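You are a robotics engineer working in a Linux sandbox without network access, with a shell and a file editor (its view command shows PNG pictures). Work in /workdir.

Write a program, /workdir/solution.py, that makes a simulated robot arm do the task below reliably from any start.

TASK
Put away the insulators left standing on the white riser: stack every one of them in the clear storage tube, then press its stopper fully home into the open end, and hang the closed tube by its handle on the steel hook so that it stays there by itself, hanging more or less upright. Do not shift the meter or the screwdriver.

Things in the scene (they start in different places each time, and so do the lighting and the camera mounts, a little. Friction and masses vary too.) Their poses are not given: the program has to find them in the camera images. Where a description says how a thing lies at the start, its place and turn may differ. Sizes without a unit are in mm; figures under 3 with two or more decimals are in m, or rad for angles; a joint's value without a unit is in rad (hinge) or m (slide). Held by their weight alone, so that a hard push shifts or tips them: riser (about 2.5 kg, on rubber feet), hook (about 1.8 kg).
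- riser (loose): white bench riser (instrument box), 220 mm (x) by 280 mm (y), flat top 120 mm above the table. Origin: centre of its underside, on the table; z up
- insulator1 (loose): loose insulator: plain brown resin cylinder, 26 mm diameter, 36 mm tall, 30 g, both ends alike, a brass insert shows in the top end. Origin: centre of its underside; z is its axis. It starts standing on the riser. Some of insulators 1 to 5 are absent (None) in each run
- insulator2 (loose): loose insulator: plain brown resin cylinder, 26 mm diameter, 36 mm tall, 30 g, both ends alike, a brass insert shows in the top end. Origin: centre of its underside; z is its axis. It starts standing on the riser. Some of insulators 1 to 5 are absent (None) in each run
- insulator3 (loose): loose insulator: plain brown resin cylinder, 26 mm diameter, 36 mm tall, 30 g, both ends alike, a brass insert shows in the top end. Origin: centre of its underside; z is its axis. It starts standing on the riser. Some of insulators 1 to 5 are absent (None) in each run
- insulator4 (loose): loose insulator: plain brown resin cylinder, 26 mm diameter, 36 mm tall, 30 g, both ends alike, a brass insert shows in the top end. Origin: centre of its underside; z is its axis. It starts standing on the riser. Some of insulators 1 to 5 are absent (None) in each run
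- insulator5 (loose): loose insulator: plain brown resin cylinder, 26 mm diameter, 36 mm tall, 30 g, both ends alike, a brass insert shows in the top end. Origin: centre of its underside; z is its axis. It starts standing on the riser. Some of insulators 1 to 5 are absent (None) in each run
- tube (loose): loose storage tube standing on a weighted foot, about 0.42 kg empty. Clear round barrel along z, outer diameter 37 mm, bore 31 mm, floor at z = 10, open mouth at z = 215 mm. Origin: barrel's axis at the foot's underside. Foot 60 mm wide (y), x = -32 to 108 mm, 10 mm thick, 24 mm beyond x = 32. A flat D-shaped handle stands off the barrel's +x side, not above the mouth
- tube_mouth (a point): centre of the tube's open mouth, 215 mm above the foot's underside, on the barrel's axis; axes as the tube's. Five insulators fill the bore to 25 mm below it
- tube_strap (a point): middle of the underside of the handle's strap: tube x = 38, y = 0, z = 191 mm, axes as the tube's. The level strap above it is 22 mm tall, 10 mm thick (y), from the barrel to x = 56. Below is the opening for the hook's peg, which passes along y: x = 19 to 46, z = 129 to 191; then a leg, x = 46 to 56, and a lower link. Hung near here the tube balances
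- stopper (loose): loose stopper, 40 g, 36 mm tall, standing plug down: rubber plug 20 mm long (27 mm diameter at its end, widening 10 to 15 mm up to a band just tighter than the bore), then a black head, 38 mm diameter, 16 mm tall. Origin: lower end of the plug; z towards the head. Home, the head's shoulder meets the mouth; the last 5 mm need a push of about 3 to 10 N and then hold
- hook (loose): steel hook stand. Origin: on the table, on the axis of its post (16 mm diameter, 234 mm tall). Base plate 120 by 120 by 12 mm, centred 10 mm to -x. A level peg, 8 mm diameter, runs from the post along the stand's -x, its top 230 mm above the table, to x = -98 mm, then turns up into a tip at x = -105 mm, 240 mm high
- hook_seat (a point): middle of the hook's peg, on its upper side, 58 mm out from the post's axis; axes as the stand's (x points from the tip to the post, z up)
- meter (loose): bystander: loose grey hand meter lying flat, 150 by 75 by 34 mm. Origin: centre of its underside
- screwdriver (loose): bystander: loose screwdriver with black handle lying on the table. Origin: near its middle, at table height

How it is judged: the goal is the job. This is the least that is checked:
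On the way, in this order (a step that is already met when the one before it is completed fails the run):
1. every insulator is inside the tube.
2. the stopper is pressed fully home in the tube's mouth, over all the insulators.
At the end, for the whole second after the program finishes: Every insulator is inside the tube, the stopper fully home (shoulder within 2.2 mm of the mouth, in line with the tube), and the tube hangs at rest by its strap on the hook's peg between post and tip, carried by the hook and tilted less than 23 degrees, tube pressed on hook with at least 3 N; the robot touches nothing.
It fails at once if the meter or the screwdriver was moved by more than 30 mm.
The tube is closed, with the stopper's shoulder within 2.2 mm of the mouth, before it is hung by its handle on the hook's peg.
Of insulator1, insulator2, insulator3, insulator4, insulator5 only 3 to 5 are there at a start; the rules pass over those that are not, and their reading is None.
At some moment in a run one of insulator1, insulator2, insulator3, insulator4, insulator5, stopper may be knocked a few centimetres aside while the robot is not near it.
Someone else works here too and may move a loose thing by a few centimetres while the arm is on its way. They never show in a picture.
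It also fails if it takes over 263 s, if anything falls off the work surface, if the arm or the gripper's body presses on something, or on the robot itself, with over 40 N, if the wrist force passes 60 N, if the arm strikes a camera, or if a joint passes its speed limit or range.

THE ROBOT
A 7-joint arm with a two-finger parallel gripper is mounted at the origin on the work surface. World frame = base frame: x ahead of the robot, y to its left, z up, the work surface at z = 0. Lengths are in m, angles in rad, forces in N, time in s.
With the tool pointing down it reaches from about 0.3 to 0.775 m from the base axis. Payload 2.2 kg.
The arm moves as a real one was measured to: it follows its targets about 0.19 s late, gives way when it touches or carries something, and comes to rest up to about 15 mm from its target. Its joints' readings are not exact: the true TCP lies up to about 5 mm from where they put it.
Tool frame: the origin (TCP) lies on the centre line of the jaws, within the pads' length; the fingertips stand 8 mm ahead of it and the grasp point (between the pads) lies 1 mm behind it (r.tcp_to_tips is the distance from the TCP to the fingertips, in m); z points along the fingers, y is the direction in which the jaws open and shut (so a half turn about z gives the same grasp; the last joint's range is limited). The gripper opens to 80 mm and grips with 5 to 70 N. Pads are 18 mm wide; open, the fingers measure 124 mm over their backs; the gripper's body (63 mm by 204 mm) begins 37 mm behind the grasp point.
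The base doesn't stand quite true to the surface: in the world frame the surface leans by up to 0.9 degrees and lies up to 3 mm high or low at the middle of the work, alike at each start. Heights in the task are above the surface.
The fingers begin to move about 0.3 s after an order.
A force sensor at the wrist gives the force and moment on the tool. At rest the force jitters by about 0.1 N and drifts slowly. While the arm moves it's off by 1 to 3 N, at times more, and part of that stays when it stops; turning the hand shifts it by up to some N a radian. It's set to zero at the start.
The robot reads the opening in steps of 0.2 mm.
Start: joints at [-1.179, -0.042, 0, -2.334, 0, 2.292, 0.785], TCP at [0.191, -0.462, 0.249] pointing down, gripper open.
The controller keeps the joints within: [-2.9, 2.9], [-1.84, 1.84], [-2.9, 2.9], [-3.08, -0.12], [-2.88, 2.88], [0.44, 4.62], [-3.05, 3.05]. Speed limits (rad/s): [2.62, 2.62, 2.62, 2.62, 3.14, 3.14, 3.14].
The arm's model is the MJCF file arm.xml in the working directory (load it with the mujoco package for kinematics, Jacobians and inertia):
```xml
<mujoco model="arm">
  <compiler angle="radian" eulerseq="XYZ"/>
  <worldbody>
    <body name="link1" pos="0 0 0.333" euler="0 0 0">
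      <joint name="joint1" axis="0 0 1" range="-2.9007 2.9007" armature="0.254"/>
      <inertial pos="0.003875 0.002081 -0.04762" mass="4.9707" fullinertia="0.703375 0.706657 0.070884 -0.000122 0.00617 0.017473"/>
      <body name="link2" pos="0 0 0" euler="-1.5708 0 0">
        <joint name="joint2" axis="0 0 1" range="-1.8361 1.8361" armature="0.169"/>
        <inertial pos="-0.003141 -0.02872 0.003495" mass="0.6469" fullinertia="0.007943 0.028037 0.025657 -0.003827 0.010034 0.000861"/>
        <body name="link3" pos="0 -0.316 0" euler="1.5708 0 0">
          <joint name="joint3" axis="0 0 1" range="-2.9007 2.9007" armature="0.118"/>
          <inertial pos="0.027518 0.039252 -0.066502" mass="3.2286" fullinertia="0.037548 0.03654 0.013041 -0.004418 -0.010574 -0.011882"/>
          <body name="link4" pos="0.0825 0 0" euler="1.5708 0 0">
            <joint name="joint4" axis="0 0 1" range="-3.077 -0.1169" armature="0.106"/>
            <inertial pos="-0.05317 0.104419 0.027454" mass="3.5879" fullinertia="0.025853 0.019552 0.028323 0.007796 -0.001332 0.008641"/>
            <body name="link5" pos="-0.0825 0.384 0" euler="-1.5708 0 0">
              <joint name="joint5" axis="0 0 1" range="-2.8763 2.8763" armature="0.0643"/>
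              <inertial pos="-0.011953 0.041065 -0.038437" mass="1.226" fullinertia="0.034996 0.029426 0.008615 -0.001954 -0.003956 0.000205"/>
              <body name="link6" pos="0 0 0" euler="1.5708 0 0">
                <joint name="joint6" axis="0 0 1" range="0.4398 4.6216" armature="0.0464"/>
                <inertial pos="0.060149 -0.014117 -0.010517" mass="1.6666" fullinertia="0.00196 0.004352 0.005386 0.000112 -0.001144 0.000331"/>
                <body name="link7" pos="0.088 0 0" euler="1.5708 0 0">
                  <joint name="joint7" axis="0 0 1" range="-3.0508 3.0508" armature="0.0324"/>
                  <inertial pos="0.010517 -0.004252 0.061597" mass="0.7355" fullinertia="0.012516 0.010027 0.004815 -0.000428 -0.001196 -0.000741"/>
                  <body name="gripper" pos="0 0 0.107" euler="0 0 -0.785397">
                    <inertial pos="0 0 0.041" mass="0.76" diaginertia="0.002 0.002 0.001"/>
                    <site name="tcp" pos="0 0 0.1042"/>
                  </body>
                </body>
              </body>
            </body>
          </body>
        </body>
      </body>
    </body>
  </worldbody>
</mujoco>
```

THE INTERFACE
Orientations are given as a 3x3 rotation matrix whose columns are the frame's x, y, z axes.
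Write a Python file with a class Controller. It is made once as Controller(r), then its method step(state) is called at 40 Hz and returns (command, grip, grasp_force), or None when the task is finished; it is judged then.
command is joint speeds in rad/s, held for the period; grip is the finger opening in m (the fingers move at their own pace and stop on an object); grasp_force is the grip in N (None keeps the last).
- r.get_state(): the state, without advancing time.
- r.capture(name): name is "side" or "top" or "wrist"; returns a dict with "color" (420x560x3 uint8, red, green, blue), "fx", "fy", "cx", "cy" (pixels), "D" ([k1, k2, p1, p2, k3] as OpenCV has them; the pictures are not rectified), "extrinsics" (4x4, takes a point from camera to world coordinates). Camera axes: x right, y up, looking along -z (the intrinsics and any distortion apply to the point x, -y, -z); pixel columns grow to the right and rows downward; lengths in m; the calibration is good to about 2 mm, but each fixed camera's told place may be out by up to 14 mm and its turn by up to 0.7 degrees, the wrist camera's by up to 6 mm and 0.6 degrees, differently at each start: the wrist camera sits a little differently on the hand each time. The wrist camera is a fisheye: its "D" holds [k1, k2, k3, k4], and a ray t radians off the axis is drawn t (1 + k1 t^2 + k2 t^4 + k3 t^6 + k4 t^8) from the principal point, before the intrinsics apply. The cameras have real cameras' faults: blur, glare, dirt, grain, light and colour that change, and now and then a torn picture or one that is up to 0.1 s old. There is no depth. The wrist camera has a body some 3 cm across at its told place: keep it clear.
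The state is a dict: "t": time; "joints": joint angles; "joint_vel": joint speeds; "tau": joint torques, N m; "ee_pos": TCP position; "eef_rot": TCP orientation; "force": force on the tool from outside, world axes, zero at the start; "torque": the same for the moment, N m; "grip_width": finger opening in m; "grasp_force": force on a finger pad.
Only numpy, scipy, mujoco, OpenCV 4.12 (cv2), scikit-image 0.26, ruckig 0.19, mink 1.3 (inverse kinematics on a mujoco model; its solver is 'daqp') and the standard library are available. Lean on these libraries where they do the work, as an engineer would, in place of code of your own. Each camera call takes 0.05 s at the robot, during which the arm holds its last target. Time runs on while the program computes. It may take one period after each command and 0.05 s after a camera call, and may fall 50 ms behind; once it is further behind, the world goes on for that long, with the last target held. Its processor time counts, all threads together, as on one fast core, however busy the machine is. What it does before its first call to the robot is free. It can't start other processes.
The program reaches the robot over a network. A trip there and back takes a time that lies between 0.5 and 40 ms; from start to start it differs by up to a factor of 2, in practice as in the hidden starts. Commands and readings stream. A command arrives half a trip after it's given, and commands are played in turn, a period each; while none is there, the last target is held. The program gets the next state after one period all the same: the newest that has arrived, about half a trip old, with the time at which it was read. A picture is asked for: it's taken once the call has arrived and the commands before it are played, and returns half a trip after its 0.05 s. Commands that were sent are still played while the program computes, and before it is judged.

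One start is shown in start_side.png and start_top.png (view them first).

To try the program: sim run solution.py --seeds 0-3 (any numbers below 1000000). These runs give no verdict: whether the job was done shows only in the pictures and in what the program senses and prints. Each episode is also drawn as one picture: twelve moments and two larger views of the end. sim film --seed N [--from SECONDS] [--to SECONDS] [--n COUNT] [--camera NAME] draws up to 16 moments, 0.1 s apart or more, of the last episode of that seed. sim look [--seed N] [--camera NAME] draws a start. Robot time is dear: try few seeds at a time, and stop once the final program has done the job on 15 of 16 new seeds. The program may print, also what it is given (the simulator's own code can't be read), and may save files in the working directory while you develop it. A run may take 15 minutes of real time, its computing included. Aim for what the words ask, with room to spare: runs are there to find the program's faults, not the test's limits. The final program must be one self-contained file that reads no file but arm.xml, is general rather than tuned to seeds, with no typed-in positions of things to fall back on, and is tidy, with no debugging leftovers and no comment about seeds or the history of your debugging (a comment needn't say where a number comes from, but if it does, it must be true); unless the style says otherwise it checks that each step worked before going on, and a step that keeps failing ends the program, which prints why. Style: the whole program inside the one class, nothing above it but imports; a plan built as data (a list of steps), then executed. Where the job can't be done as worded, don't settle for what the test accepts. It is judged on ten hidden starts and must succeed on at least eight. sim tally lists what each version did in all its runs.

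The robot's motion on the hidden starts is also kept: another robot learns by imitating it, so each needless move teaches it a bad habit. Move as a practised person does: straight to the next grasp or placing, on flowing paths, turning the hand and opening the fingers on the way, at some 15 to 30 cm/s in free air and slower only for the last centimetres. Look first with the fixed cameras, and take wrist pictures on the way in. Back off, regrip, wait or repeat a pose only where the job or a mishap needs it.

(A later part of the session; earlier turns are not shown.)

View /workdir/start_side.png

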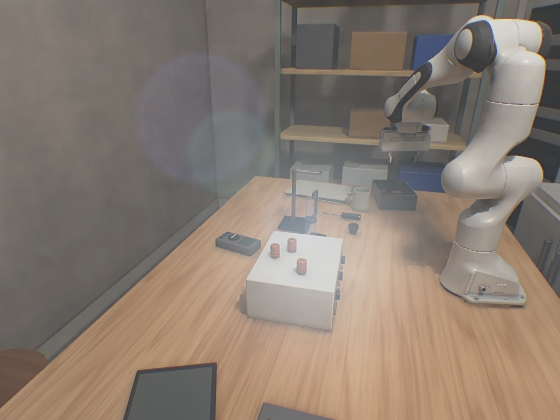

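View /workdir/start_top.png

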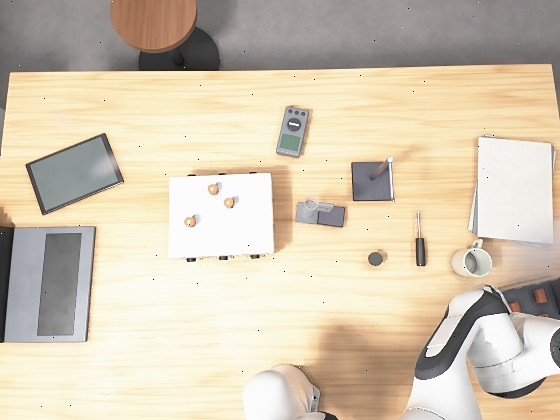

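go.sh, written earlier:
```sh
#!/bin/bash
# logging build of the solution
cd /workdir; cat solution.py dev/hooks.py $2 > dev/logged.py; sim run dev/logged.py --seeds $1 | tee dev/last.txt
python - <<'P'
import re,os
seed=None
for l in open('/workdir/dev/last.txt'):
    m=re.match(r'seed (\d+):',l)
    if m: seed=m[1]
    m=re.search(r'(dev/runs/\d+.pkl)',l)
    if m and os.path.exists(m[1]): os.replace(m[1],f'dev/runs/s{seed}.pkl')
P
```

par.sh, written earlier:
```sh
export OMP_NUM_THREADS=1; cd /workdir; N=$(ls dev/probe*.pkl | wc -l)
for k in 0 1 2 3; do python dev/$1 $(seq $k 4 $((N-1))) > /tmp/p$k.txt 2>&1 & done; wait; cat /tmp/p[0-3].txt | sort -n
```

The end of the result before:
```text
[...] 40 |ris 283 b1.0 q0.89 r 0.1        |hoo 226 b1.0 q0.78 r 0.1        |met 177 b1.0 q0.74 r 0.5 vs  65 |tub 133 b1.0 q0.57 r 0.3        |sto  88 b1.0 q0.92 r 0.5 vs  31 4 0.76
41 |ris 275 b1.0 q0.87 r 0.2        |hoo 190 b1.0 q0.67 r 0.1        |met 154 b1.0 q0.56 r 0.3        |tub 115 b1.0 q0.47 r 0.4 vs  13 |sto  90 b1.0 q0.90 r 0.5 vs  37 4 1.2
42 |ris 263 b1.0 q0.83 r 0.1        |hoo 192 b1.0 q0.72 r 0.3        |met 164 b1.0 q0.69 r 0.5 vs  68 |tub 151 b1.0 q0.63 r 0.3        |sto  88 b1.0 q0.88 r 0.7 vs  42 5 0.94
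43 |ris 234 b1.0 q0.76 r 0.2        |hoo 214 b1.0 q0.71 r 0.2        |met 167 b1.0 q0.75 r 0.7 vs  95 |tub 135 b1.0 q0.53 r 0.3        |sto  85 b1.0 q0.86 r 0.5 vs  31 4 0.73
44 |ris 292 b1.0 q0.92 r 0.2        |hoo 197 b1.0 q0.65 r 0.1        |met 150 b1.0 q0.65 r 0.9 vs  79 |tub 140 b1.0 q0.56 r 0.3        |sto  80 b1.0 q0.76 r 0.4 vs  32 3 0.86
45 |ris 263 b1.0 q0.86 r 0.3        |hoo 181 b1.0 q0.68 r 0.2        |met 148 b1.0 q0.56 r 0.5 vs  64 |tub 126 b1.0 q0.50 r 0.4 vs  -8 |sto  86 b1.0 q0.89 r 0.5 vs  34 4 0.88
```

```bash
cd /workdir && cat > dev/sv4.py <<'E'
from rp import *
rng=np.random.default_rng(1)
for i in map(int,sys.argv[1:]):
    st,d=pickle.load(open(f'dev/probe{i}.pkl','rb')); res=[]; why=[]
    for f in d['top']:
        c=Controller(R(st,{'top':[f]})); pic=c.photo('top')
        for n in c.FACES: c.find(pic,n)
        x0,P0,T0=c.x.copy(),c.P.copy(),dict(c.things)
        res.append([round(c.yaw_of('hook')%6.283,1),round(c.yaw_of('tube')%6.283,1),len(c.things)])
        for j in range(4):
            c.x,c.P,c.things=x0.copy(),P0.copy(),dict(T0); c.place_camera(pic); c.x[c.things['riser'].index[:2]]+=rng.uniform(-.002,.002,2)
            c.find_insulators(pic); res[-1].append(len(c.insulators()))
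    bad=len({tuple(r[2:]) for r in res})>1 or len(set(res[0][3:]))>1 or np.ptp(np.cos([r[:2] for r in res]),axis=0).max()>.3 or np.cos(res[0][0])<.8
    print(i,[[float(v) for v in r] for r in res] if bad else 'ok')
E
bash dev/par.sh sv4.py | grep -v ok
```

```text
2 [[0.2, 2.2, 5.0, 4.0, 5.0, 5.0, 5.0], [0.2, 2.2, 5.0, 5.0, 5.0, 4.0, 4.0]]
31 [[6.2, 4.5, 5.0, 2.0, 1.0, 3.0, 1.0], [6.2, 4.5, 5.0, 2.0, 2.0, 2.0, 2.0], [6.2, 4.5, 5.0, 2.0, 3.0, 3.0, 1.0]]
34 [[6.3, 2.2, 5.0, 4.0, 4.0, 4.0, 4.0], [6.3, 2.2, 5.0, 4.0, 4.0, 4.0, 4.0], [6.3, 2.2, 5.0, 4.0, 4.0, 3.0, 3.0]]
37 [[0.2, 1.4, 5.0, 3.0, 3.0, 3.0, 3.0], [0.2, 1.4, 5.0, 3.0, 3.0, 4.0, 3.0], [0.2, 1.4, 5.0, 3.0, 3.0, 3.0, 4.0]]
40 [[0.1, 4.8, 5.0, 4.0, 4.0, 3.0, 4.0], [0.1, 4.8, 5.0, 4.0, 4.0, 4.0, 4.0], [0.1, 4.8, 5.0, 4.0, 4.0, 4.0, 4.0]]
```

```bash
cd /workdir && cat > /tmp/e.py <<'E'
import sys; sys.path.insert(0,'dev')
import edit
from edit import *
meth('red_spots','''
    def red_spots(self, picture, support, count):
        """The places in view that are reddest against their surroundings, on the riser or around it."""
        R, p = self.pose("riser")
        places = (self.grid(0.102, 0.132, 0.003) if support else self.grid(0.3, 0.336, 0.006)) @ R.T + p
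        places = places[self.over_riser(places) == (support > 0)] + (support + 0.02) * R[:, 2]
        angle = np.arange(7) * 2 * np.pi / 7
        ring = np.c_[np.cos(angle), np.sin(angle), 0 * angle]
        image = self.tinted(picture, self.RED_ON_WHITE if support else self.RED_ON_WOOD).image[..., 0]
        inner, outer = (self.sample(image, self.project(picture, places[:, None] + radius * ring))
                        for radius in (0.01, 0.026))
        redness = (inner.mean(1) + inner.min(1)) / 2 - np.median(outer, axis=1)
        red = np.flatnonzero(redness > 20)
        red = red[~self.hidden(picture.p, places[red], self.solids(picture))]
        return places[red[self.peaks(places[red], redness[red], count, 0.026)]]
''')
rep('RED_ON_WHITE = (1.0, -1.0, 0.0)','RED_ON_WHITE = (1.0, -0.8, -0.2)')
save()
E
python /tmp/e.py; bash dev/par.sh sv4.py | grep -v ok; cd dev; OMP_NUM_THREADS=1 python t2.py
```

```text
3 [[0.1, 0.5, 5.0, 5.0, 5.0, 5.0, 5.0], [0.1, 0.5, 5.0, 5.0, 5.0, 6.0, 6.0]]
27 [[6.2, 6.0, 5.0, 0.0, 0.0, 0.0, 0.0], [6.2, 6.0, 5.0, 0.0, 0.0, 0.0, 0.0], [6.2, 6.0, 5.0, 1.0, 1.0, 1.0, 1.0]]
38 [[6.1, 0.3, 5.0, 6.0, 6.0, 6.0, 6.0], [6.1, 0.3, 5.0, 5.0, 5.0, 5.0, 5.0], [6.1, 0.3, 5.0, 6.0, 6.0, 6.0, 6.0]]
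30 0.54 [('insulator 20', 'insulator', array([454.4, 506.6,  -6.5])), ('insulator 21', 'insulator', array([505.8,  28.2,  -3.4]))]
37 0.41 []
39 0.2 []
40 0.53 [('insulator 20', 'insulator', array([453.6, 511. ,  -5.7]))]
41 0.38 [('insulator 20', 'insulator', array([458.3, 505.8,  -5.7]))]
42 0.66 []
43 0.66 []
53 0.31 [('insulator 20', 'insulator', array([458.5, 505.6,  -5.6]))]
54 0.22 [('insulator 20', 'insulator', array([457.7, 504.7,  -5.4]))]
57 0.24 []
59 0.19 [('insulator 20', 'insulator', array([456. , 504. ,  -5.2]))]
```

```bash
cd /workdir && cat > dev/sv5.py <<'E'
from rp import *
L=[]
for i in (38,3):
    st,d=pickle.load(open(f'dev/probe{i}.pkl','rb'))
    for f,off in ((d['top'][0],0),(d['top'][1],.0015),(d['top'][1],-.0015)):
        c=Controller(R(st,{'top':[f]})); pic=c.photo('top')
        for n in c.FACES: c.find(pic,n)
        c.x[c.things['riser'].index[:2]]+=off
        c.find_insulators(pic)
        print([(c.pose(n)[1][:2]*1e3).round() for n in c.insulators()])
        im=overlay(c,pic,4); u,v=(c.project(pic,c.pose('riser')[1]+[0,0,.12])*4).astype(int); L.append(im[v-300:v+300,u-300:u+300])
sheet(L)
E
python dev/sv5.py
```

View /workdir/dev/T.png

```text
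[array([433., 280.]), array([417., 157.]), array([462.,  65.]), array([472., 235.]), array([484., 122.]), array([462., 111.])]
[array([462.,  65.]), array([434., 280.]), array([417., 157.]), array([472., 235.]), array([484., 122.])]
[array([417., 157.]), array([434., 280.]), array([472., 235.]), array([462.,  65.]), array([484., 122.])]
[array([486.,  83.]), array([475., 230.]), array([545.,  99.]), array([530., 230.]), array([477., 169.])]
[array([545.,  99.]), array([475., 230.]), array([477., 169.]), array([486.,  83.]), array([530., 230.])]
[array([475., 230.]), array([545.,  99.]), array([486.,  83.]), array([477., 169.]), array([530., 230.]), array([458., 151.])]
```

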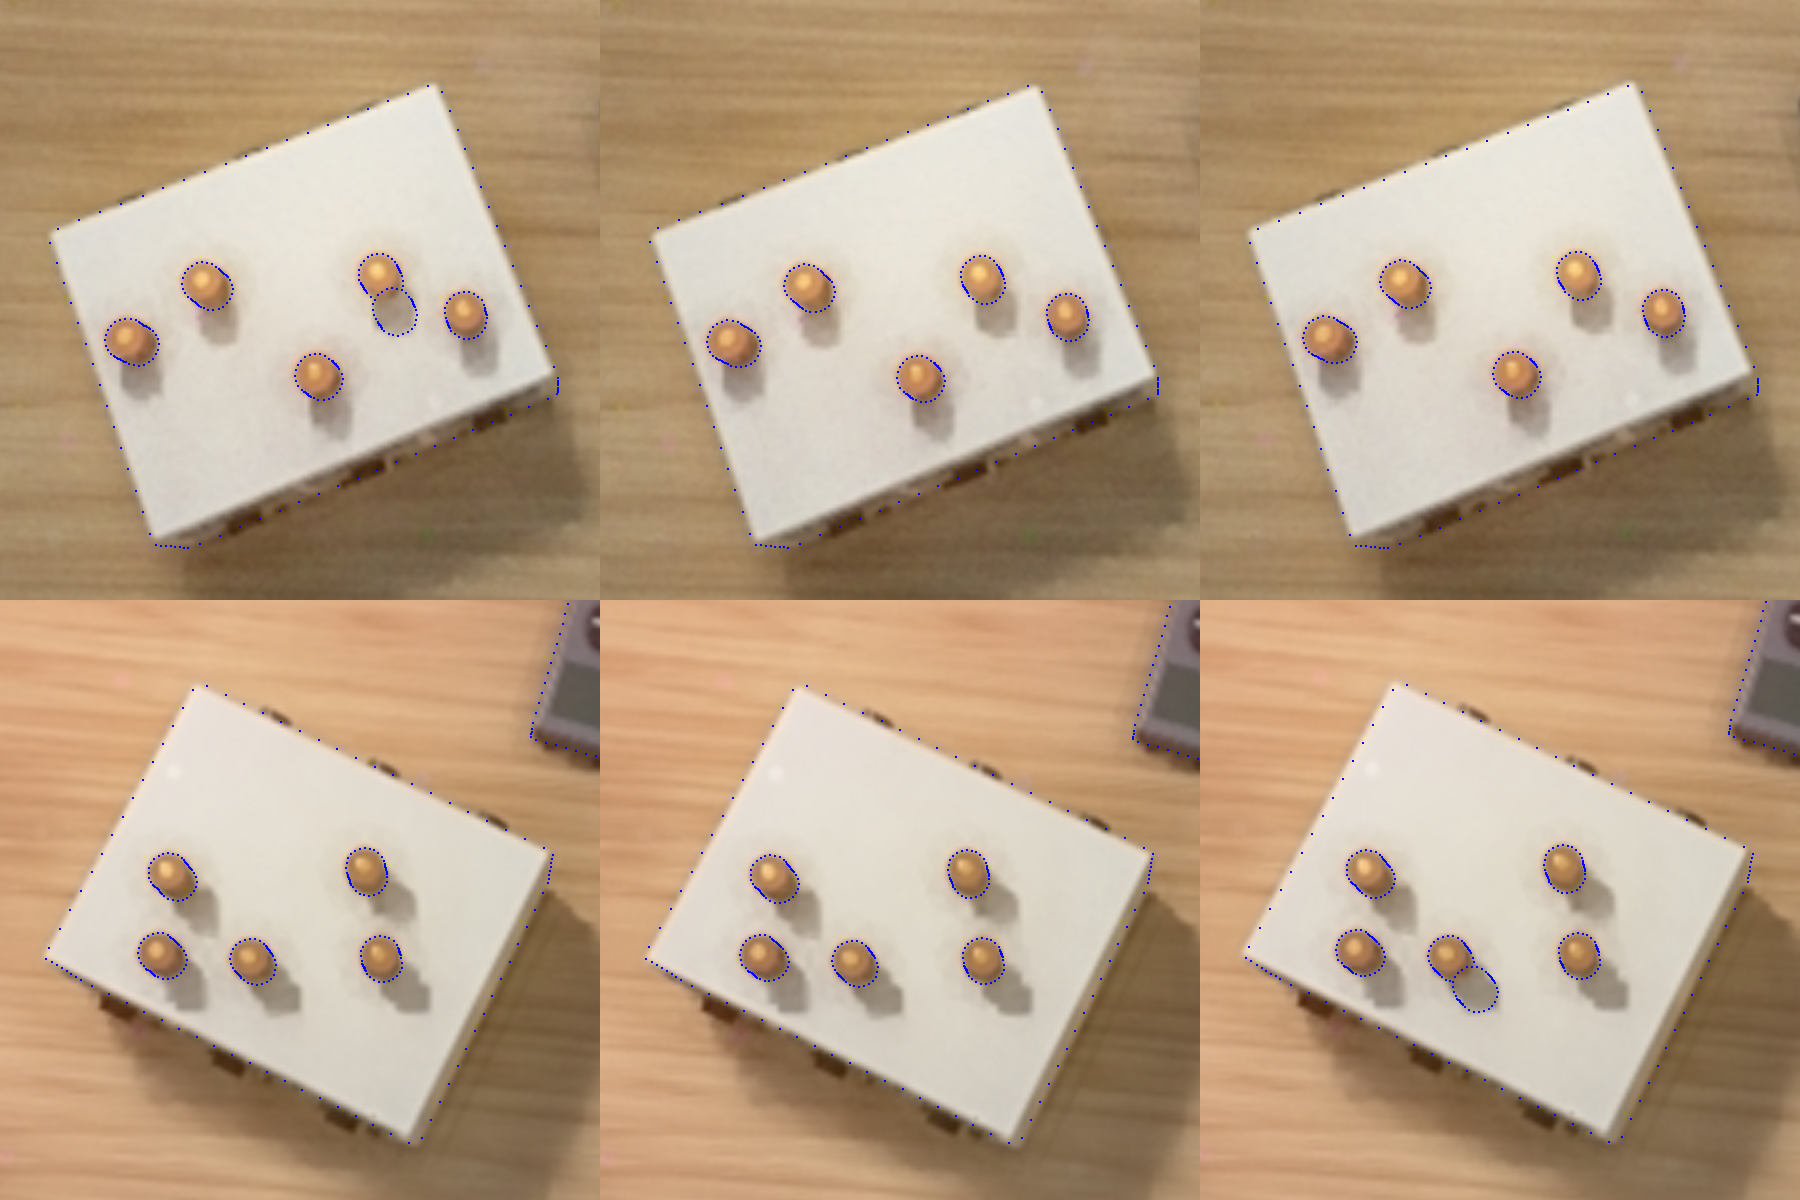

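```bash
cd /workdir && cat > dev/sv6.py <<'E'
from rp import *
def ct(c,pic,m):
    dep=max(2,.3*np.linalg.norm(m.pixels.std(0))); i,o=np.log(c.sample(pic.image,np.array([m.pixels-dep*m.normals,m.pixels+2.5*m.normals]))+10); k=np.median(i,0)-np.median(o,0); return [k@c.RED_ON_WHITE,-k[1]]
for i in map(int,sys.argv[1:]):
    st,d=pickle.load(open(f'dev/probe{i}.pkl','rb')); c=Controller(R(st,d)); pic=c.photo('top')
    for n in c.FACES: c.find(pic,n)
    out=[]
    for p in c.red_spots(pic,.12,8):
        m=c.align(pic,c.shapes['insulator'],*c.stand(*p[:2],0,.12),[.008,.008,.001,.001,.001,.001],c.solids(pic))
        if m: out.append('%.2f/%.2f/q%.1f'%(*ct(c,pic,m),m.quality))
    print(i,' '.join(out))
E
bash dev/par.sh sv6.py; cd dev; cat > t12.py <<'E'
from rp import *
d=load('8f'); L=[]
c,pic=restore(d,30)
for n in c.insulators(): del c.things[n]
c.find_insulators(pic,True)
for n in c.insulators(): L.append(show(c,pic,c.fit(pic,c.things[n].kind,*c.pose(n),c.solids(pic,n)),W=80))
c,pic=restore(d,57)
for n in c.insulators(): del c.things[n]
print(c.red_spots(pic,0,3)*1e3,c.red_spots(pic,.12,3)*1e3)
sheet(L,2)
E
python t12.py
```

View /workdir/dev/T.png

```text
0 0.28/0.56/q0.9 0.26/0.53/q0.8 0.27/0.50/q0.8 0.25/0.48/q0.8 0.22/0.35/q0.9 -0.10/0.04/q0.1 -0.19/-0.60/q0.3 0.01/-0.33/q0.2
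1 0.30/0.52/q0.8 0.27/0.45/q0.8 0.27/0.50/q0.9 0.26/0.48/q0.9 0.26/0.44/q0.9
2 0.34/0.52/q0.9 0.34/0.57/q0.9 0.33/0.54/q0.8 0.30/0.54/q0.9 0.31/0.54/q0.8 0.02/0.04/q0.2 -0.00/0.12/q0.3 0.00/0.52/q0.4
3 0.30/0.46/q0.9 0.29/0.50/q0.9 0.29/0.46/q0.9 0.28/0.43/q0.9 0.29/0.46/q0.9 0.05/0.35/q0.6 0.06/0.36/q0.6 0.04/0.35/q0.6
4 0.33/0.55/q0.9 0.33/0.54/q0.9 0.34/0.57/q0.9 0.33/0.47/q0.8 0.32/0.51/q0.9 0.03/0.09/q0.2 0.08/0.19/q0.2 0.04/0.14/q0.3
5 0.24/0.36/q0.8 0.21/0.35/q0.9 0.22/0.36/q0.9 0.22/0.31/q0.8 0.15/0.23/q0.8
6 0.33/0.45/q0.9 0.35/0.45/q0.9 0.33/0.44/q0.8 0.01/0.05/q0.2
7 0.36/0.50/q0.9 0.37/0.52/q0.8 0.34/0.49/q0.8 0.35/0.47/q0.8 0.02/0.02/q0.2 -0.11/-0.15/q0.3 0.01/0.02/q0.2 -0.21/-0.34/q0.2
8 0.22/0.29/q0.9 0.20/0.30/q0.8 0.19/0.27/q0.9
9 0.36/0.44/q0.7 0.35/0.53/q0.8 0.36/0.42/q0.7 0.34/0.34/q0.7 -0.02/0.00/q0.0 0.01/0.09/q0.1 0.03/0.10/q0.0 -0.00/-0.02/q0.0
10 0.35/0.55/q0.9 0.34/0.59/q0.9 0.34/0.58/q0.9
11 0.22/0.34/q0.8 0.20/0.31/q0.9 0.19/0.35/q0.8 0.21/0.40/q0.9 0.19/0.27/q0.9
12 0.31/0.51/q0.9 0.32/0.54/q0.9 0.32/0.51/q0.8 0.31/0.50/q0.8 0.00/0.00/q0.1 0.00/-0.00/q0.1 0.00/-0.00/q0.1 0.00/0.00/q0.1
13 0.19/0.42/q0.8 0.18/0.40/q0.7 0.16/0.40/q0.8 0.00/-0.00/q0.0
14 0.31/0.40/q0.8 0.32/0.44/q0.8 0.30/0.41/q0.8 0.32/0.40/q0.8 0.30/0.40/q0.8 0.02/0.02/q0.2 0.02/0.09/q0.1 0.00/0.00/q0.2
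15 0.30/0.54/q0.9 0.28/0.58/q0.8 0.31/0.55/q0.8 -0.02/-0.03/q0.1
16 0.36/0.62/q0.9 0.35/0.60/q0.8 0.36/0.64/q0.8
17 0.36/0.49/q0.8 0.34/0.44/q0.8 0.38/0.46/q0.8 0.11/0.24/q0.2
18 0.35/0.53/q0.8 0.36/0.50/q0.9 0.35/0.51/q0.9 0.36/0.55/q0.9 0.35/0.51/q0.9 0.02/0.39/q0.4
19 0.35/0.51/q0.8 0.33/0.47/q0.8 0.36/0.48/q0.9 0.02/0.02/q0.1
20 0.34/0.55/q0.9 0.33/0.53/q0.8 0.13/0.25/q0.7 0.14/0.24/q0.7 0.01/-0.01/q0.2 0.00/-0.00/q0.2 0.03/0.45/q0.3 0.03/0.09/q0.1
21 0.38/0.50/q0.9 0.35/0.47/q0.8 0.35/0.47/q0.8 0.02/0.06/q0.1 -0.00/-0.01/q0.1 0.01/0.18/q0.1 -0.01/-0.01/q0.1 0.00/0.03/q0.2
22 0.36/0.56/q0.9 0.35/0.59/q0.9 0.34/0.57/q0.8 0.35/0.54/q0.9 0.01/0.41/q0.3 0.02/0.04/q0.2
23 0.27/0.43/q0.8 0.24/0.43/q0.8 0.25/0.48/q0.9 0.01/0.08/q0.1 -0.03/-0.12/q0.1 -0.03/-0.08/q0.1
24 0.36/0.52/q0.9 0.34/0.54/q0.9 0.35/0.47/q0.8 0.34/0.53/q0.9 0.01/-0.04/q0.1 -0.00/-0.00/q0.1 0.00/-0.01/q0.1 0.00/-0.01/q0.1
25 0.36/0.64/q0.9 0.35/0.63/q0.9 0.35/0.67/q0.9 0.34/0.62/q0.9 0.31/0.57/q0.9 0.03/0.48/q0.6 0.01/0.05/q0.2
26 0.39/0.54/q0.9 0.36/0.48/q0.8 0.35/0.46/q0.8 0.35/0.48/q0.9 0.36/0.47/q0.9
27 0.06/0.11/q0.7 0.05/0.09/q0.5 0.04/0.08/q0.4
28 0.36/0.43/q0.8 0.35/0.49/q0.8 0.34/0.47/q0.9 0.34/0.45/q0.8 0.33/0.46/q0.8 -0.01/-0.01/q0.2 0.00/-0.00/q0.2 0.03/0.01/q0.1
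29 0.32/0.50/q0.9 0.29/0.46/q0.9 0.30/0.45/q0.9 0.28/0.41/q0.9 0.08/0.26/q0.5 0.07/0.30/q0.3 0.07/0.30/q0.4 -0.01/-0.01/q0.1
30 0.34/0.51/q0.8 0.35/0.51/q0.8 0.33/0.48/q0.8 0.00/-0.00/q0.1 -0.00/-0.02/q0.2 0.03/0.08/q0.2 0.00/-0.01/q0.1 -0.18/-0.30/q0.4
31 0.30/0.57/q0.9 0.25/0.52/q0.9 0.24/0.86/q0.5 0.05/0.58/q0.6 0.02/0.40/q0.5 0.04/0.11/q0.2 -0.02/-0.03/q0.1 0.00/-0.01/q0.0
32 0.35/0.63/q0.9 0.35/0.67/q0.9 0.33/0.63/q0.9 0.32/0.60/q0.9 0.33/0.62/q0.9 0.02/0.46/q0.5 0.04/0.07/q0.2
33 0.37/0.59/q0.9 0.37/0.56/q0.9 0.37/0.56/q0.9 0.33/0.56/q0.8 0.07/0.34/q0.4 0.00/0.02/q0.2
34 0.14/0.32/q0.8 0.13/0.31/q0.8 0.11/0.34/q0.8 0.12/0.30/q0.8
35 0.35/0.61/q0.9 0.33/0.56/q0.9 0.34/0.54/q0.9 0.33/0.51/q0.9 -0.06/0.04/q0.2 0.00/-0.00/q0.2 -0.01/-0.05/q0.2 -0.02/-0.02/q0.2
36 0.36/0.53/q0.8 0.35/0.51/q0.8 0.34/0.56/q0.8 0.36/0.57/q0.8 0.33/0.50/q0.8 0.01/0.07/q0.2
37 0.34/0.51/q0.8 0.35/0.54/q0.9 0.33/0.55/q0.9 0.30/0.54/q0.9 -0.19/-0.32/q0.2 -0.00/0.07/q0.2 0.03/0.13/q0.2 -0.00/0.34/q0.3
38 0.32/0.39/q0.9 0.31/0.36/q0.8 0.30/0.37/q0.9 0.30/0.37/q0.9 0.28/0.33/q0.9 0.07/0.31/q0.7 0.08/0.30/q0.4 0.06/0.28/q0.6
39 0.31/0.44/q0.8 0.32/0.47/q0.8 0.30/0.43/q0.8 0.29/0.46/q0.9 0.03/0.47/q0.5 0.03/0.36/q0.6 -0.01/-0.04/q0.2 -0.01/-0.01/q0.2
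40 0.33/0.56/q0.8 0.33/0.49/q0.9 0.34/0.52/q0.9 0.32/0.47/q0.9 0.02/0.42/q0.2
41 0.36/0.56/q0.9 0.35/0.57/q0.9 0.31/0.51/q0.9 0.29/0.52/q0.9 0.01/0.45/q0.7
42 0.37/0.53/q0.9 0.35/0.39/q0.8 0.35/0.55/q0.9 0.34/0.35/q0.8 0.34/0.50/q0.9 -0.09/0.05/q0.2
43 0.30/0.56/q0.9 0.30/0.51/q0.9 0.30/0.48/q0.9 0.29/0.53/q0.9 0.00/-0.01/q0.1 -0.00/-0.00/q0.2 0.01/-0.02/q0.1 0.00/-0.00/q0.1
44 0.29/0.48/q0.8 0.28/0.47/q0.9 0.29/0.46/q0.9 -0.00/-0.01/q0.1 -0.00/0.08/q0.1 0.01/0.00/q0.1 0.00/0.06/q0.3
45 0.36/0.46/q0.8 0.35/0.50/q0.8 0.34/0.45/q0.8 0.33/0.44/q0.8 0.01/0.04/q0.1 -0.00/-0.00/q0.1 0.01/0.02/q0.1 -0.01/-0.00/q0.1
[[450.57 493.76  14.57]
 [462.78 521.16  14.67]] []
```

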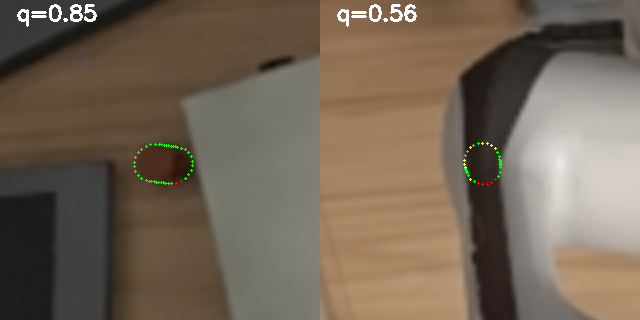

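```bash
cd /workdir && cat > /tmp/e.py <<'E'
import sys; sys.path.insert(0,'dev')
import edit
from edit import *
rep('''(support + 0.02) * R[:, 2]
        angle = np.arange(7) * 2 * np.pi / 7
        ring = np.c_[np.cos(angle), np.sin(angle), 0 * angle]
''','''(support + 0.018) * R[:, 2]
        angle = np.arange(8) * np.pi / 4
        ring = np.c_[np.cos(angle), np.sin(angle), np.cos(4 * angle)]
''')
rep('''        inner, outer = (self.sample(image, self.project(picture, places[:, None] + radius * ring))
                        for radius in (0.01, 0.026))
''','''        inner, outer = (self.sample(image, self.project(picture, places[:, None] + ring * size))
                        for size in ([0.009, 0.009, 0.014], [0.028, 0.028, 0.0]))
''')
a=edit.s.index('        if match and kind in self.PIECES:'); b=edit.s.index('    def convincing')
edit.s=edit.s[:a]+'''        if match and kind in self.PIECES:
            match.quality *= self.right_colour(picture, kind, match, on_wood=view is not picture)
        return match

    def right_colour(self, picture, kind, match, on_wood):
        """Whether a match has the piece's colour, rather than that of a shadow or a black part."""
        depth = max(2.0, 0.3 * np.linalg.norm(match.pixels.std(0)))
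        bands = np.array([match.pixels - depth * match.normals, match.pixels + 2.5 * match.normals])
        inside, outside = np.log(self.sample(picture.image, bands) + 10)
        colour = np.median(inside, axis=0)
        contrast = colour - np.median(outside, axis=0)
        if kind == "stopper":
            return contrast[0] < -0.2 or contrast @ self.GREY_ON_WOOD > 0.1
        if on_wood:
            warm = colour[0] - colour[2] > 0.2 and contrast[0] - contrast[2] > -0.04
            return warm and np.percentile((inside - outside) @ self.RED_ON_WOOD, 15) > 0.025
        return contrast @ self.RED_ON_WHITE > np.clip(0.03 - 0.2 * contrast[1], 0.04, 0.11)

'''+edit.s[b:]
rep('''                        match.bq=standing_out
''','')
rep('''        self.dbg=found
''','')
rep('''        self.dbg2=rated
''','')
rep('''        self.expected = len(self.insulators())
        if not self.expected:
            return "no insulator is seen on the riser"
''','''        self.expected = np.clip(len(self.insulators()), *self.INSULATORS)
''')
rep('''    TUBE_WEIGHT = 5.6 ''','''    INSULATORS = (3, 5)             # fewest and most at a start
    TUBE_WEIGHT = 5.6 ''')
rep('# insulators seen at the start, and put in so far','# insulators that there must be, and put in so far')
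rep('''        self.see_pads(picture)
        self.see_held(picture)
''','''        self.see_pads(picture)
        self.see_held(picture)
        if kind == "insulator" and not self.insulators():
            self.find_insulators(picture)
''')
save()
E
python /tmp/e.py; bash dev/par.sh sv4.py | grep -v ok; cd dev; OMP_NUM_THREADS=1 python t2.py; cat > t13.py <<'E'
from rp import *
# wrist census: recall, false finds, colour-gate rejections
for sd in sys.argv[1:]:
  d=load(sd); hit=tot=fp=rej=N=0; T=[]
  for k,p in enumerate(d['pics']):
    if k<2 or p['cam']!='wrist' or p['shot']['color'].shape[0]<10 or 'tube' not in p['things']: continue
    c,pic=restore(d,k); sp=np.linalg.norm(p['twist'][:3]); pic.blur=np.hypot(1,sp/.16)
    for n in c.insulators():
        if c.pose(n)[1][2]<.05: c.x[c.things[n].index[3]]+=.12
    grasp=any(m[0]=='pads' for m in p['m'])
    if grasp:
        Rr,pp=c.hand(); n=min([n for n in c.things if c.things[n].kind in c.PIECES],key=lambda n:np.linalg.norm(c.pose(n)[1]-pp)); e=(c.pose(n)[1]-pp)@Rr
        c.x[c.HELD]=[e[0],0,e[2]]; c.held=c.things.pop(n).kind; c.held_turn=np.diag([1.,-1,-1])
    vis=[]
    for n in c.insulators():
        m=c.align(pic,c.shapes['insulator'],*c.pose(n),[.008,.008,.004,.008,.008,.001],c.solids(pic,n))
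        if m and m.quality>.65 and m.share>.6:
            N+=1; vis.append(c.pose(n)[1])
            if not c.right_colour(pic,'insulator',m,False): rej+=1; print('  rej',sd,k,n,round(m.share,2),round(m.length))
    if sp<.01:
        allp=[c.pose(n)[1] for n in c.insulators()]
        for n in c.insulators(): del c.things[n]
        c.numbers=iter(range(20,99)); t=time.process_time(); c.find_insulators(pic); T.append(time.process_time()-t); F=[c.pose(n)[1] for n in c.insulators()]
        tot+=len(vis); hit+=sum(any(np.linalg.norm(f-v)<.008 for f in F) for v in vis)
        for f in F:
            if not any(np.linalg.norm(f-v)<.012 for v in allp): fp+=1; print('  fp',sd,k,f*1e3)
  print(sd,'census',hit,'/',tot,'fp',fp,'| colour rejections',rej,'/',N,'cpu',np.max(T).round(2))
E
for s in "11 12 1" "10 7 3" "8ok 13 5" "2 4 6"; do OMP_NUM_THREADS=1 python t13.py $s > /tmp/q_${s// /}.txt 2>&1 & done; wait; cat /tmp/q_*.txt
```

```text
30 0.3 [('insulator 20', 'insulator', array([454.4, 506.6,  -6.5])), ('insulator 21', 'insulator', array([505.8,  28.1,  -3.4]))]
37 0.35 [('insulator 20', 'lying insulator', array([447.8, 509.5,  -5.4]))]
39 0.06 []
40 0.62 [('insulator 20', 'lying insulator', array([449.4, 517.7,  -5.9]))]
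41 0.17 [('insulator 20', 'insulator', array([458.3, 505.8,  -5.7]))]
42 0.34 []
43 0.34 []
53 0.21 [('insulator 20', 'insulator', array([458.5, 505.6,  -5.6]))]
54 0.12 [('insulator 20', 'insulator', array([457.7, 504.7,  -5.4]))]
57 0.2 [('insulator 20', 'insulator', array([455.6, 503.1,  -5.2]))]
59 0.13 [('insulator 20', 'insulator', array([456. , 504. ,  -5.2]))]
10 census 1 / 1 fp 0 | colour rejections 0 / 9 cpu 0.12
7 census 2 / 2 fp 0 | colour rejections 0 / 15 cpu 0.2
  fp 3 11 [549.82  86.96 115.44]
3 census 4 / 5 fp 1 | colour rejections 0 / 31 cpu 0.2
  fp 11 18 [482.1  138.91 115.95]
11 census 9 / 10 fp 1 | colour rejections 0 / 45 cpu 0.12
12 census 4 / 4 fp 0 | colour rejections 0 / 24 cpu 0.13
1 census 1 / 1 fp 0 | colour rejections 0 / 15 cpu 0.1
  rej 2 5 insulator 1 0.86 52
  rej 2 18 insulator 3 0.88 47
  rej 2 19 insulator 3 0.81 36
  rej 2 20 insulator 5 0.79 37
  fp 2 20 [584.78 305.04 116.73]
  fp 2 20 [510.7  303.33 115.79]
  rej 2 26 insulator 3 1.0 64
  rej 2 28 insulator 3 1.0 43
  rej 2 29 insulator 3 1.0 45
  fp 2 29 [582.28 299.42 118.18]
  rej 2 30 insulator 3 1.0 61
2 census 5 / 9 fp 3 | colour rejections 8 / 49 cpu 0.2
  fp 4 18 [575.6  256.19 115.22]
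  rej 4 31 insulator 2 0.9 65
4 census 11 / 14 fp 1 | colour rejections 1 / 73 cpu 0.21
6 census 0 / 0 fp 0 | colour rejections 0 / 6 cpu 0.14
  fp 8ok 22 [428.83 226.49 115.42]
  fp 8ok 30 [428.94 225.63 115.28]
8ok census 5 / 6 fp 2 | colour rejections 0 / 46 cpu 0.11
13 census 1 / 1 fp 0 | colour rejections 0 / 12 cpu 0.13
5 census 1 / 1 fp 0 | colour rejections 0 / 17 cpu 0.13
```

```bash
cd /workdir/dev && cat > t14.py <<'E'
from rp import *
L=[]
for sd,k,n in (('2',26,'insulator 3'),('2',20,'insulator 5'),('2',30,'insulator 3'),('4',31,'insulator 2'),('3',11,(.5498,.087)),('11',18,(.482,.139)),('4',18,(.5756,.2562)),('8ok',22,(.4288,.2265))):
    d=load(sd); c,pic=restore(d,k)
    for q in c.insulators():
        if c.pose(q)[1][2]<.05: c.x[c.things[q].index[3]]+=.12
    po=c.pose(n) if isinstance(n,str) else c.stand(*n,0,.12)
    for q in c.insulators(): del c.things[q]
    m=c.align(pic,c.shapes['insulator'],*po,[.008,.008,.004,.008,.008,.001],c.solids(pic))
    dep=max(2,.3*np.linalg.norm(m.pixels.std(0))); i,o=np.log(c.sample(pic.image,np.array([m.pixels-dep*m.normals,m.pixels+2.5*m.normals]))+10); kk=np.median(i,0)-np.median(o,0)
    L.append(show(c,pic,m,W=70,z=6,txt='%s %.2f/%.2f'%(sd,kk@c.RED_ON_WHITE,-kk[1])))
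sheet(L,4)
E
python t14.py
```

View /workdir/dev/T.png

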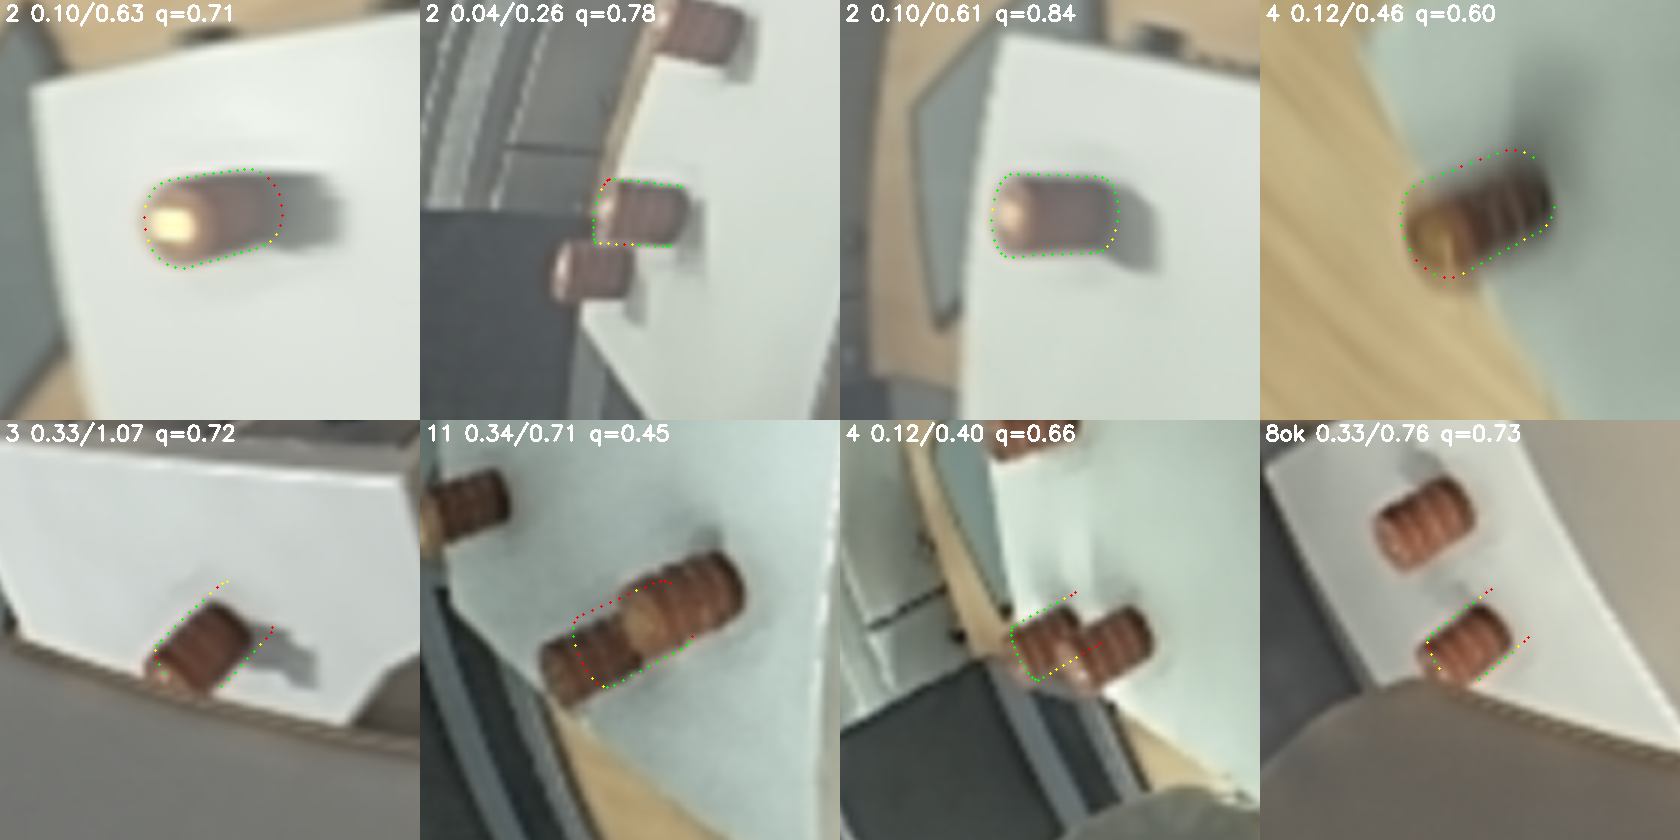

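```bash
cd /workdir && cat > /tmp/e.py <<'E'
import sys; sys.path.insert(0,'dev')
import edit
from edit import *
rep('''        return contrast @ self.RED_ON_WHITE > np.clip(0.03 - 0.2 * contrast[1], 0.04, 0.11)
''','''        red_of_shadow = np.clip(0.03 - 0.2 * contrast[1], 0.04, 0.11 if picture.camera == "top" else 0.05)
        return contrast @ self.RED_ON_WHITE > red_of_shadow
''')
rep('''"link": [box(-90, 90, -90, 90, -70, 70, 500)]''','''"link": [box(-100, 100, -100, 100, -70, 70, 500)]''')
rep('''            if self.insulators():
                break
''','''            if self.insulators():
                return
''')
save()
E
python /tmp/e.py; (cd dev; OMP_NUM_THREADS=1 python t2.py | head -3); bash dev/go.sh 101,102,211; python dev/sum.py 101 102 211
```

```text
30 0.23 [('insulator 20', 'insulator', array([454.4, 506.6,  -6.5]))]
37 0.29 [('insulator 20', 'lying insulator', array([447.8, 509.5,  -5.4]))]
39 0.06 []
seed 101: ran (45.85 s, 0.86 s of it while the program computed)
  peaks (forces smoothed over 0.04 s; joint_speed as a share of its limit): {'wrist_N': 20.26, 'joint_speed': 0.36}
  printed:
    24.8 s, 'check_riser': an insulator is still out; trying again.
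    Done after 44.5 s: 5 insulators in the closed tube, which hangs on the hook.
    dev/runs/223236695.pkl mount [ 3.7 -0.1 -0.1  0.6  2.7  3. ] joints [  1.2   1.    0.2  -1.   13.    0.1 -10.7] plane [-1.8 10.9 -1.8] swell -0.11
seed 102: ran (38.98 s, 0.43 s of it while the program computed)
  peaks (forces smoothed over 0.04 s; joint_speed as a share of its limit): {'wrist_N': 22.18, 'joint_speed': 0.42}; upsets: ['tube was moved 26 mm at 7.6 s', 'insulator5 knocked at 10.1 s']
  printed:
    Done after 37.5 s: 3 insulators in the closed tube, which hangs on the hook.
    dev/runs/223226474.pkl mount [-1.   1.1 -5.5  1.3 -5.5  0.3] joints [  1.7   1.    1.2  -0.   17.7   5.7 -15.4] plane [-2.4 12.2 -1.8] swell -0.27
seed 211: ran (33.38 s, 0.38 s of it while the program computed)
  peaks (forces smoothed over 0.04 s; joint_speed as a share of its limit): {'wrist_N': 20.24, 'joint_speed': 0.35}; upsets: ['tube was moved 22 mm at 3.3 s']
  printed:
    7.6 s, 'check_riser': an insulator is still out; trying again.
    Done after 32.0 s: 3 insulators in the closed tube, which hangs on the hook.
    dev/runs/223202917.pkl mount [-1.7  0.8 -1.2  4.9  1.7 -6.4] joints [ -0.1   0.4  -0.2  -1.   13.4  -1.6 -15.5] plane [-3.3 14.5  0.6] swell -0.23
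seed 101 drawn, picture: /workdir/pics/film_71_101.png
seed 102 drawn, picture: /workdir/pics/film_71_102.png
seed 211 drawn, picture: /workdir/pics/film_71_211.png
3 run
#### seed 101 59 pics
  6.85 ENTRY track [-0.  -0.1] F=[-0.   0.4 -0. ]
 12.78 ENTRY track [ 0.2 -0.1] F=[-0.3  0.5  0.2]
 18.85 ENTRY track [0.  0.3] F=[-0.4 -0.1 -0. ]
 24.31 ENTRY track [-0.   0.3] F=[-0.4  0.1  0.1]
 29.18 ENTRY track [0.1 0.2] F=[-0.2  0.1 -0. ]
 36.59 ENTRY track [-0.1 -0.1] F=[-0.4 -0.  -0.1]
 37.37 PROUD -1.7 F=[-0.4  1.6 19.5]
 42.70 SEAT dz=-1.5 F=[-1.5  0.4  0.9]
 44.02 HUNG q=0.62 p=[-1.15 -1.49 -3.55] tilt=1.4 | looks 6 until  44.47 ptp [0.05 0.31 0.  ]
#### seed 102 72 pics
  7.79 MOVED tube way0 [-12.1   1.1   2. ]
  8.33 MOVED tube way0 [-10.9   3.3  -0.1]
  9.14 ENTRY track [ 0.1 -0.8] F=[ 0.3 -0.1 -0. ]
 10.76 MOVED insulator 3 way0 [35.  28.7  0.2]
 15.19 ENTRY track [-0.2 -0.8] F=[ 0.   0.2 -0.4]
 20.99 ENTRY track [-0.2 -0.8] F=[-0.1 -0.1 -0.3]
 28.17 ENTRY track [-0.1 -0.1] F=[-0.1  0.4 -0.7]
 28.94 PROUD -1.0 F=[-3.5  1.5 21.6]
 33.50 SEAT dz=-1.0 F=[-1.4  0.6  1. ]
 34.84 HUNG q=0.50 p=[ 1.64 -1.52 -0.43] tilt=1.1 | looks 31 until  37.54 ptp [1.36 1.01 0.  ]
#### seed 211 44 pics
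  5.64 MOVED tube way0 [21.   8.6  0.6]
  7.05 ENTRY track [0.1 0.2] F=[ 0.2 -0.3 -0.1]
 12.47 ENTRY track [ 0.  -0.1] F=[ 0.2  0.  -0.1]
 17.62 ENTRY track [ 0.3 -0.2] F=[ 0.2 -0.3 -0.3]
 24.32 ENTRY track [0.3 0.1] F=[ 0.1 -0.3 -0.3]
 25.18 PROUD -0.7 F=[-0.5  1.3 20.2]
 30.21 SEAT dz=0.1 F=[-0.6 -0.5  0.5]
 31.55 HUNG q=0.62 p=[-1.38 -0.26 -0.34] tilt=0.3 | looks 6 until  32.02 ptp [0.13 0.07 0.  ]
```

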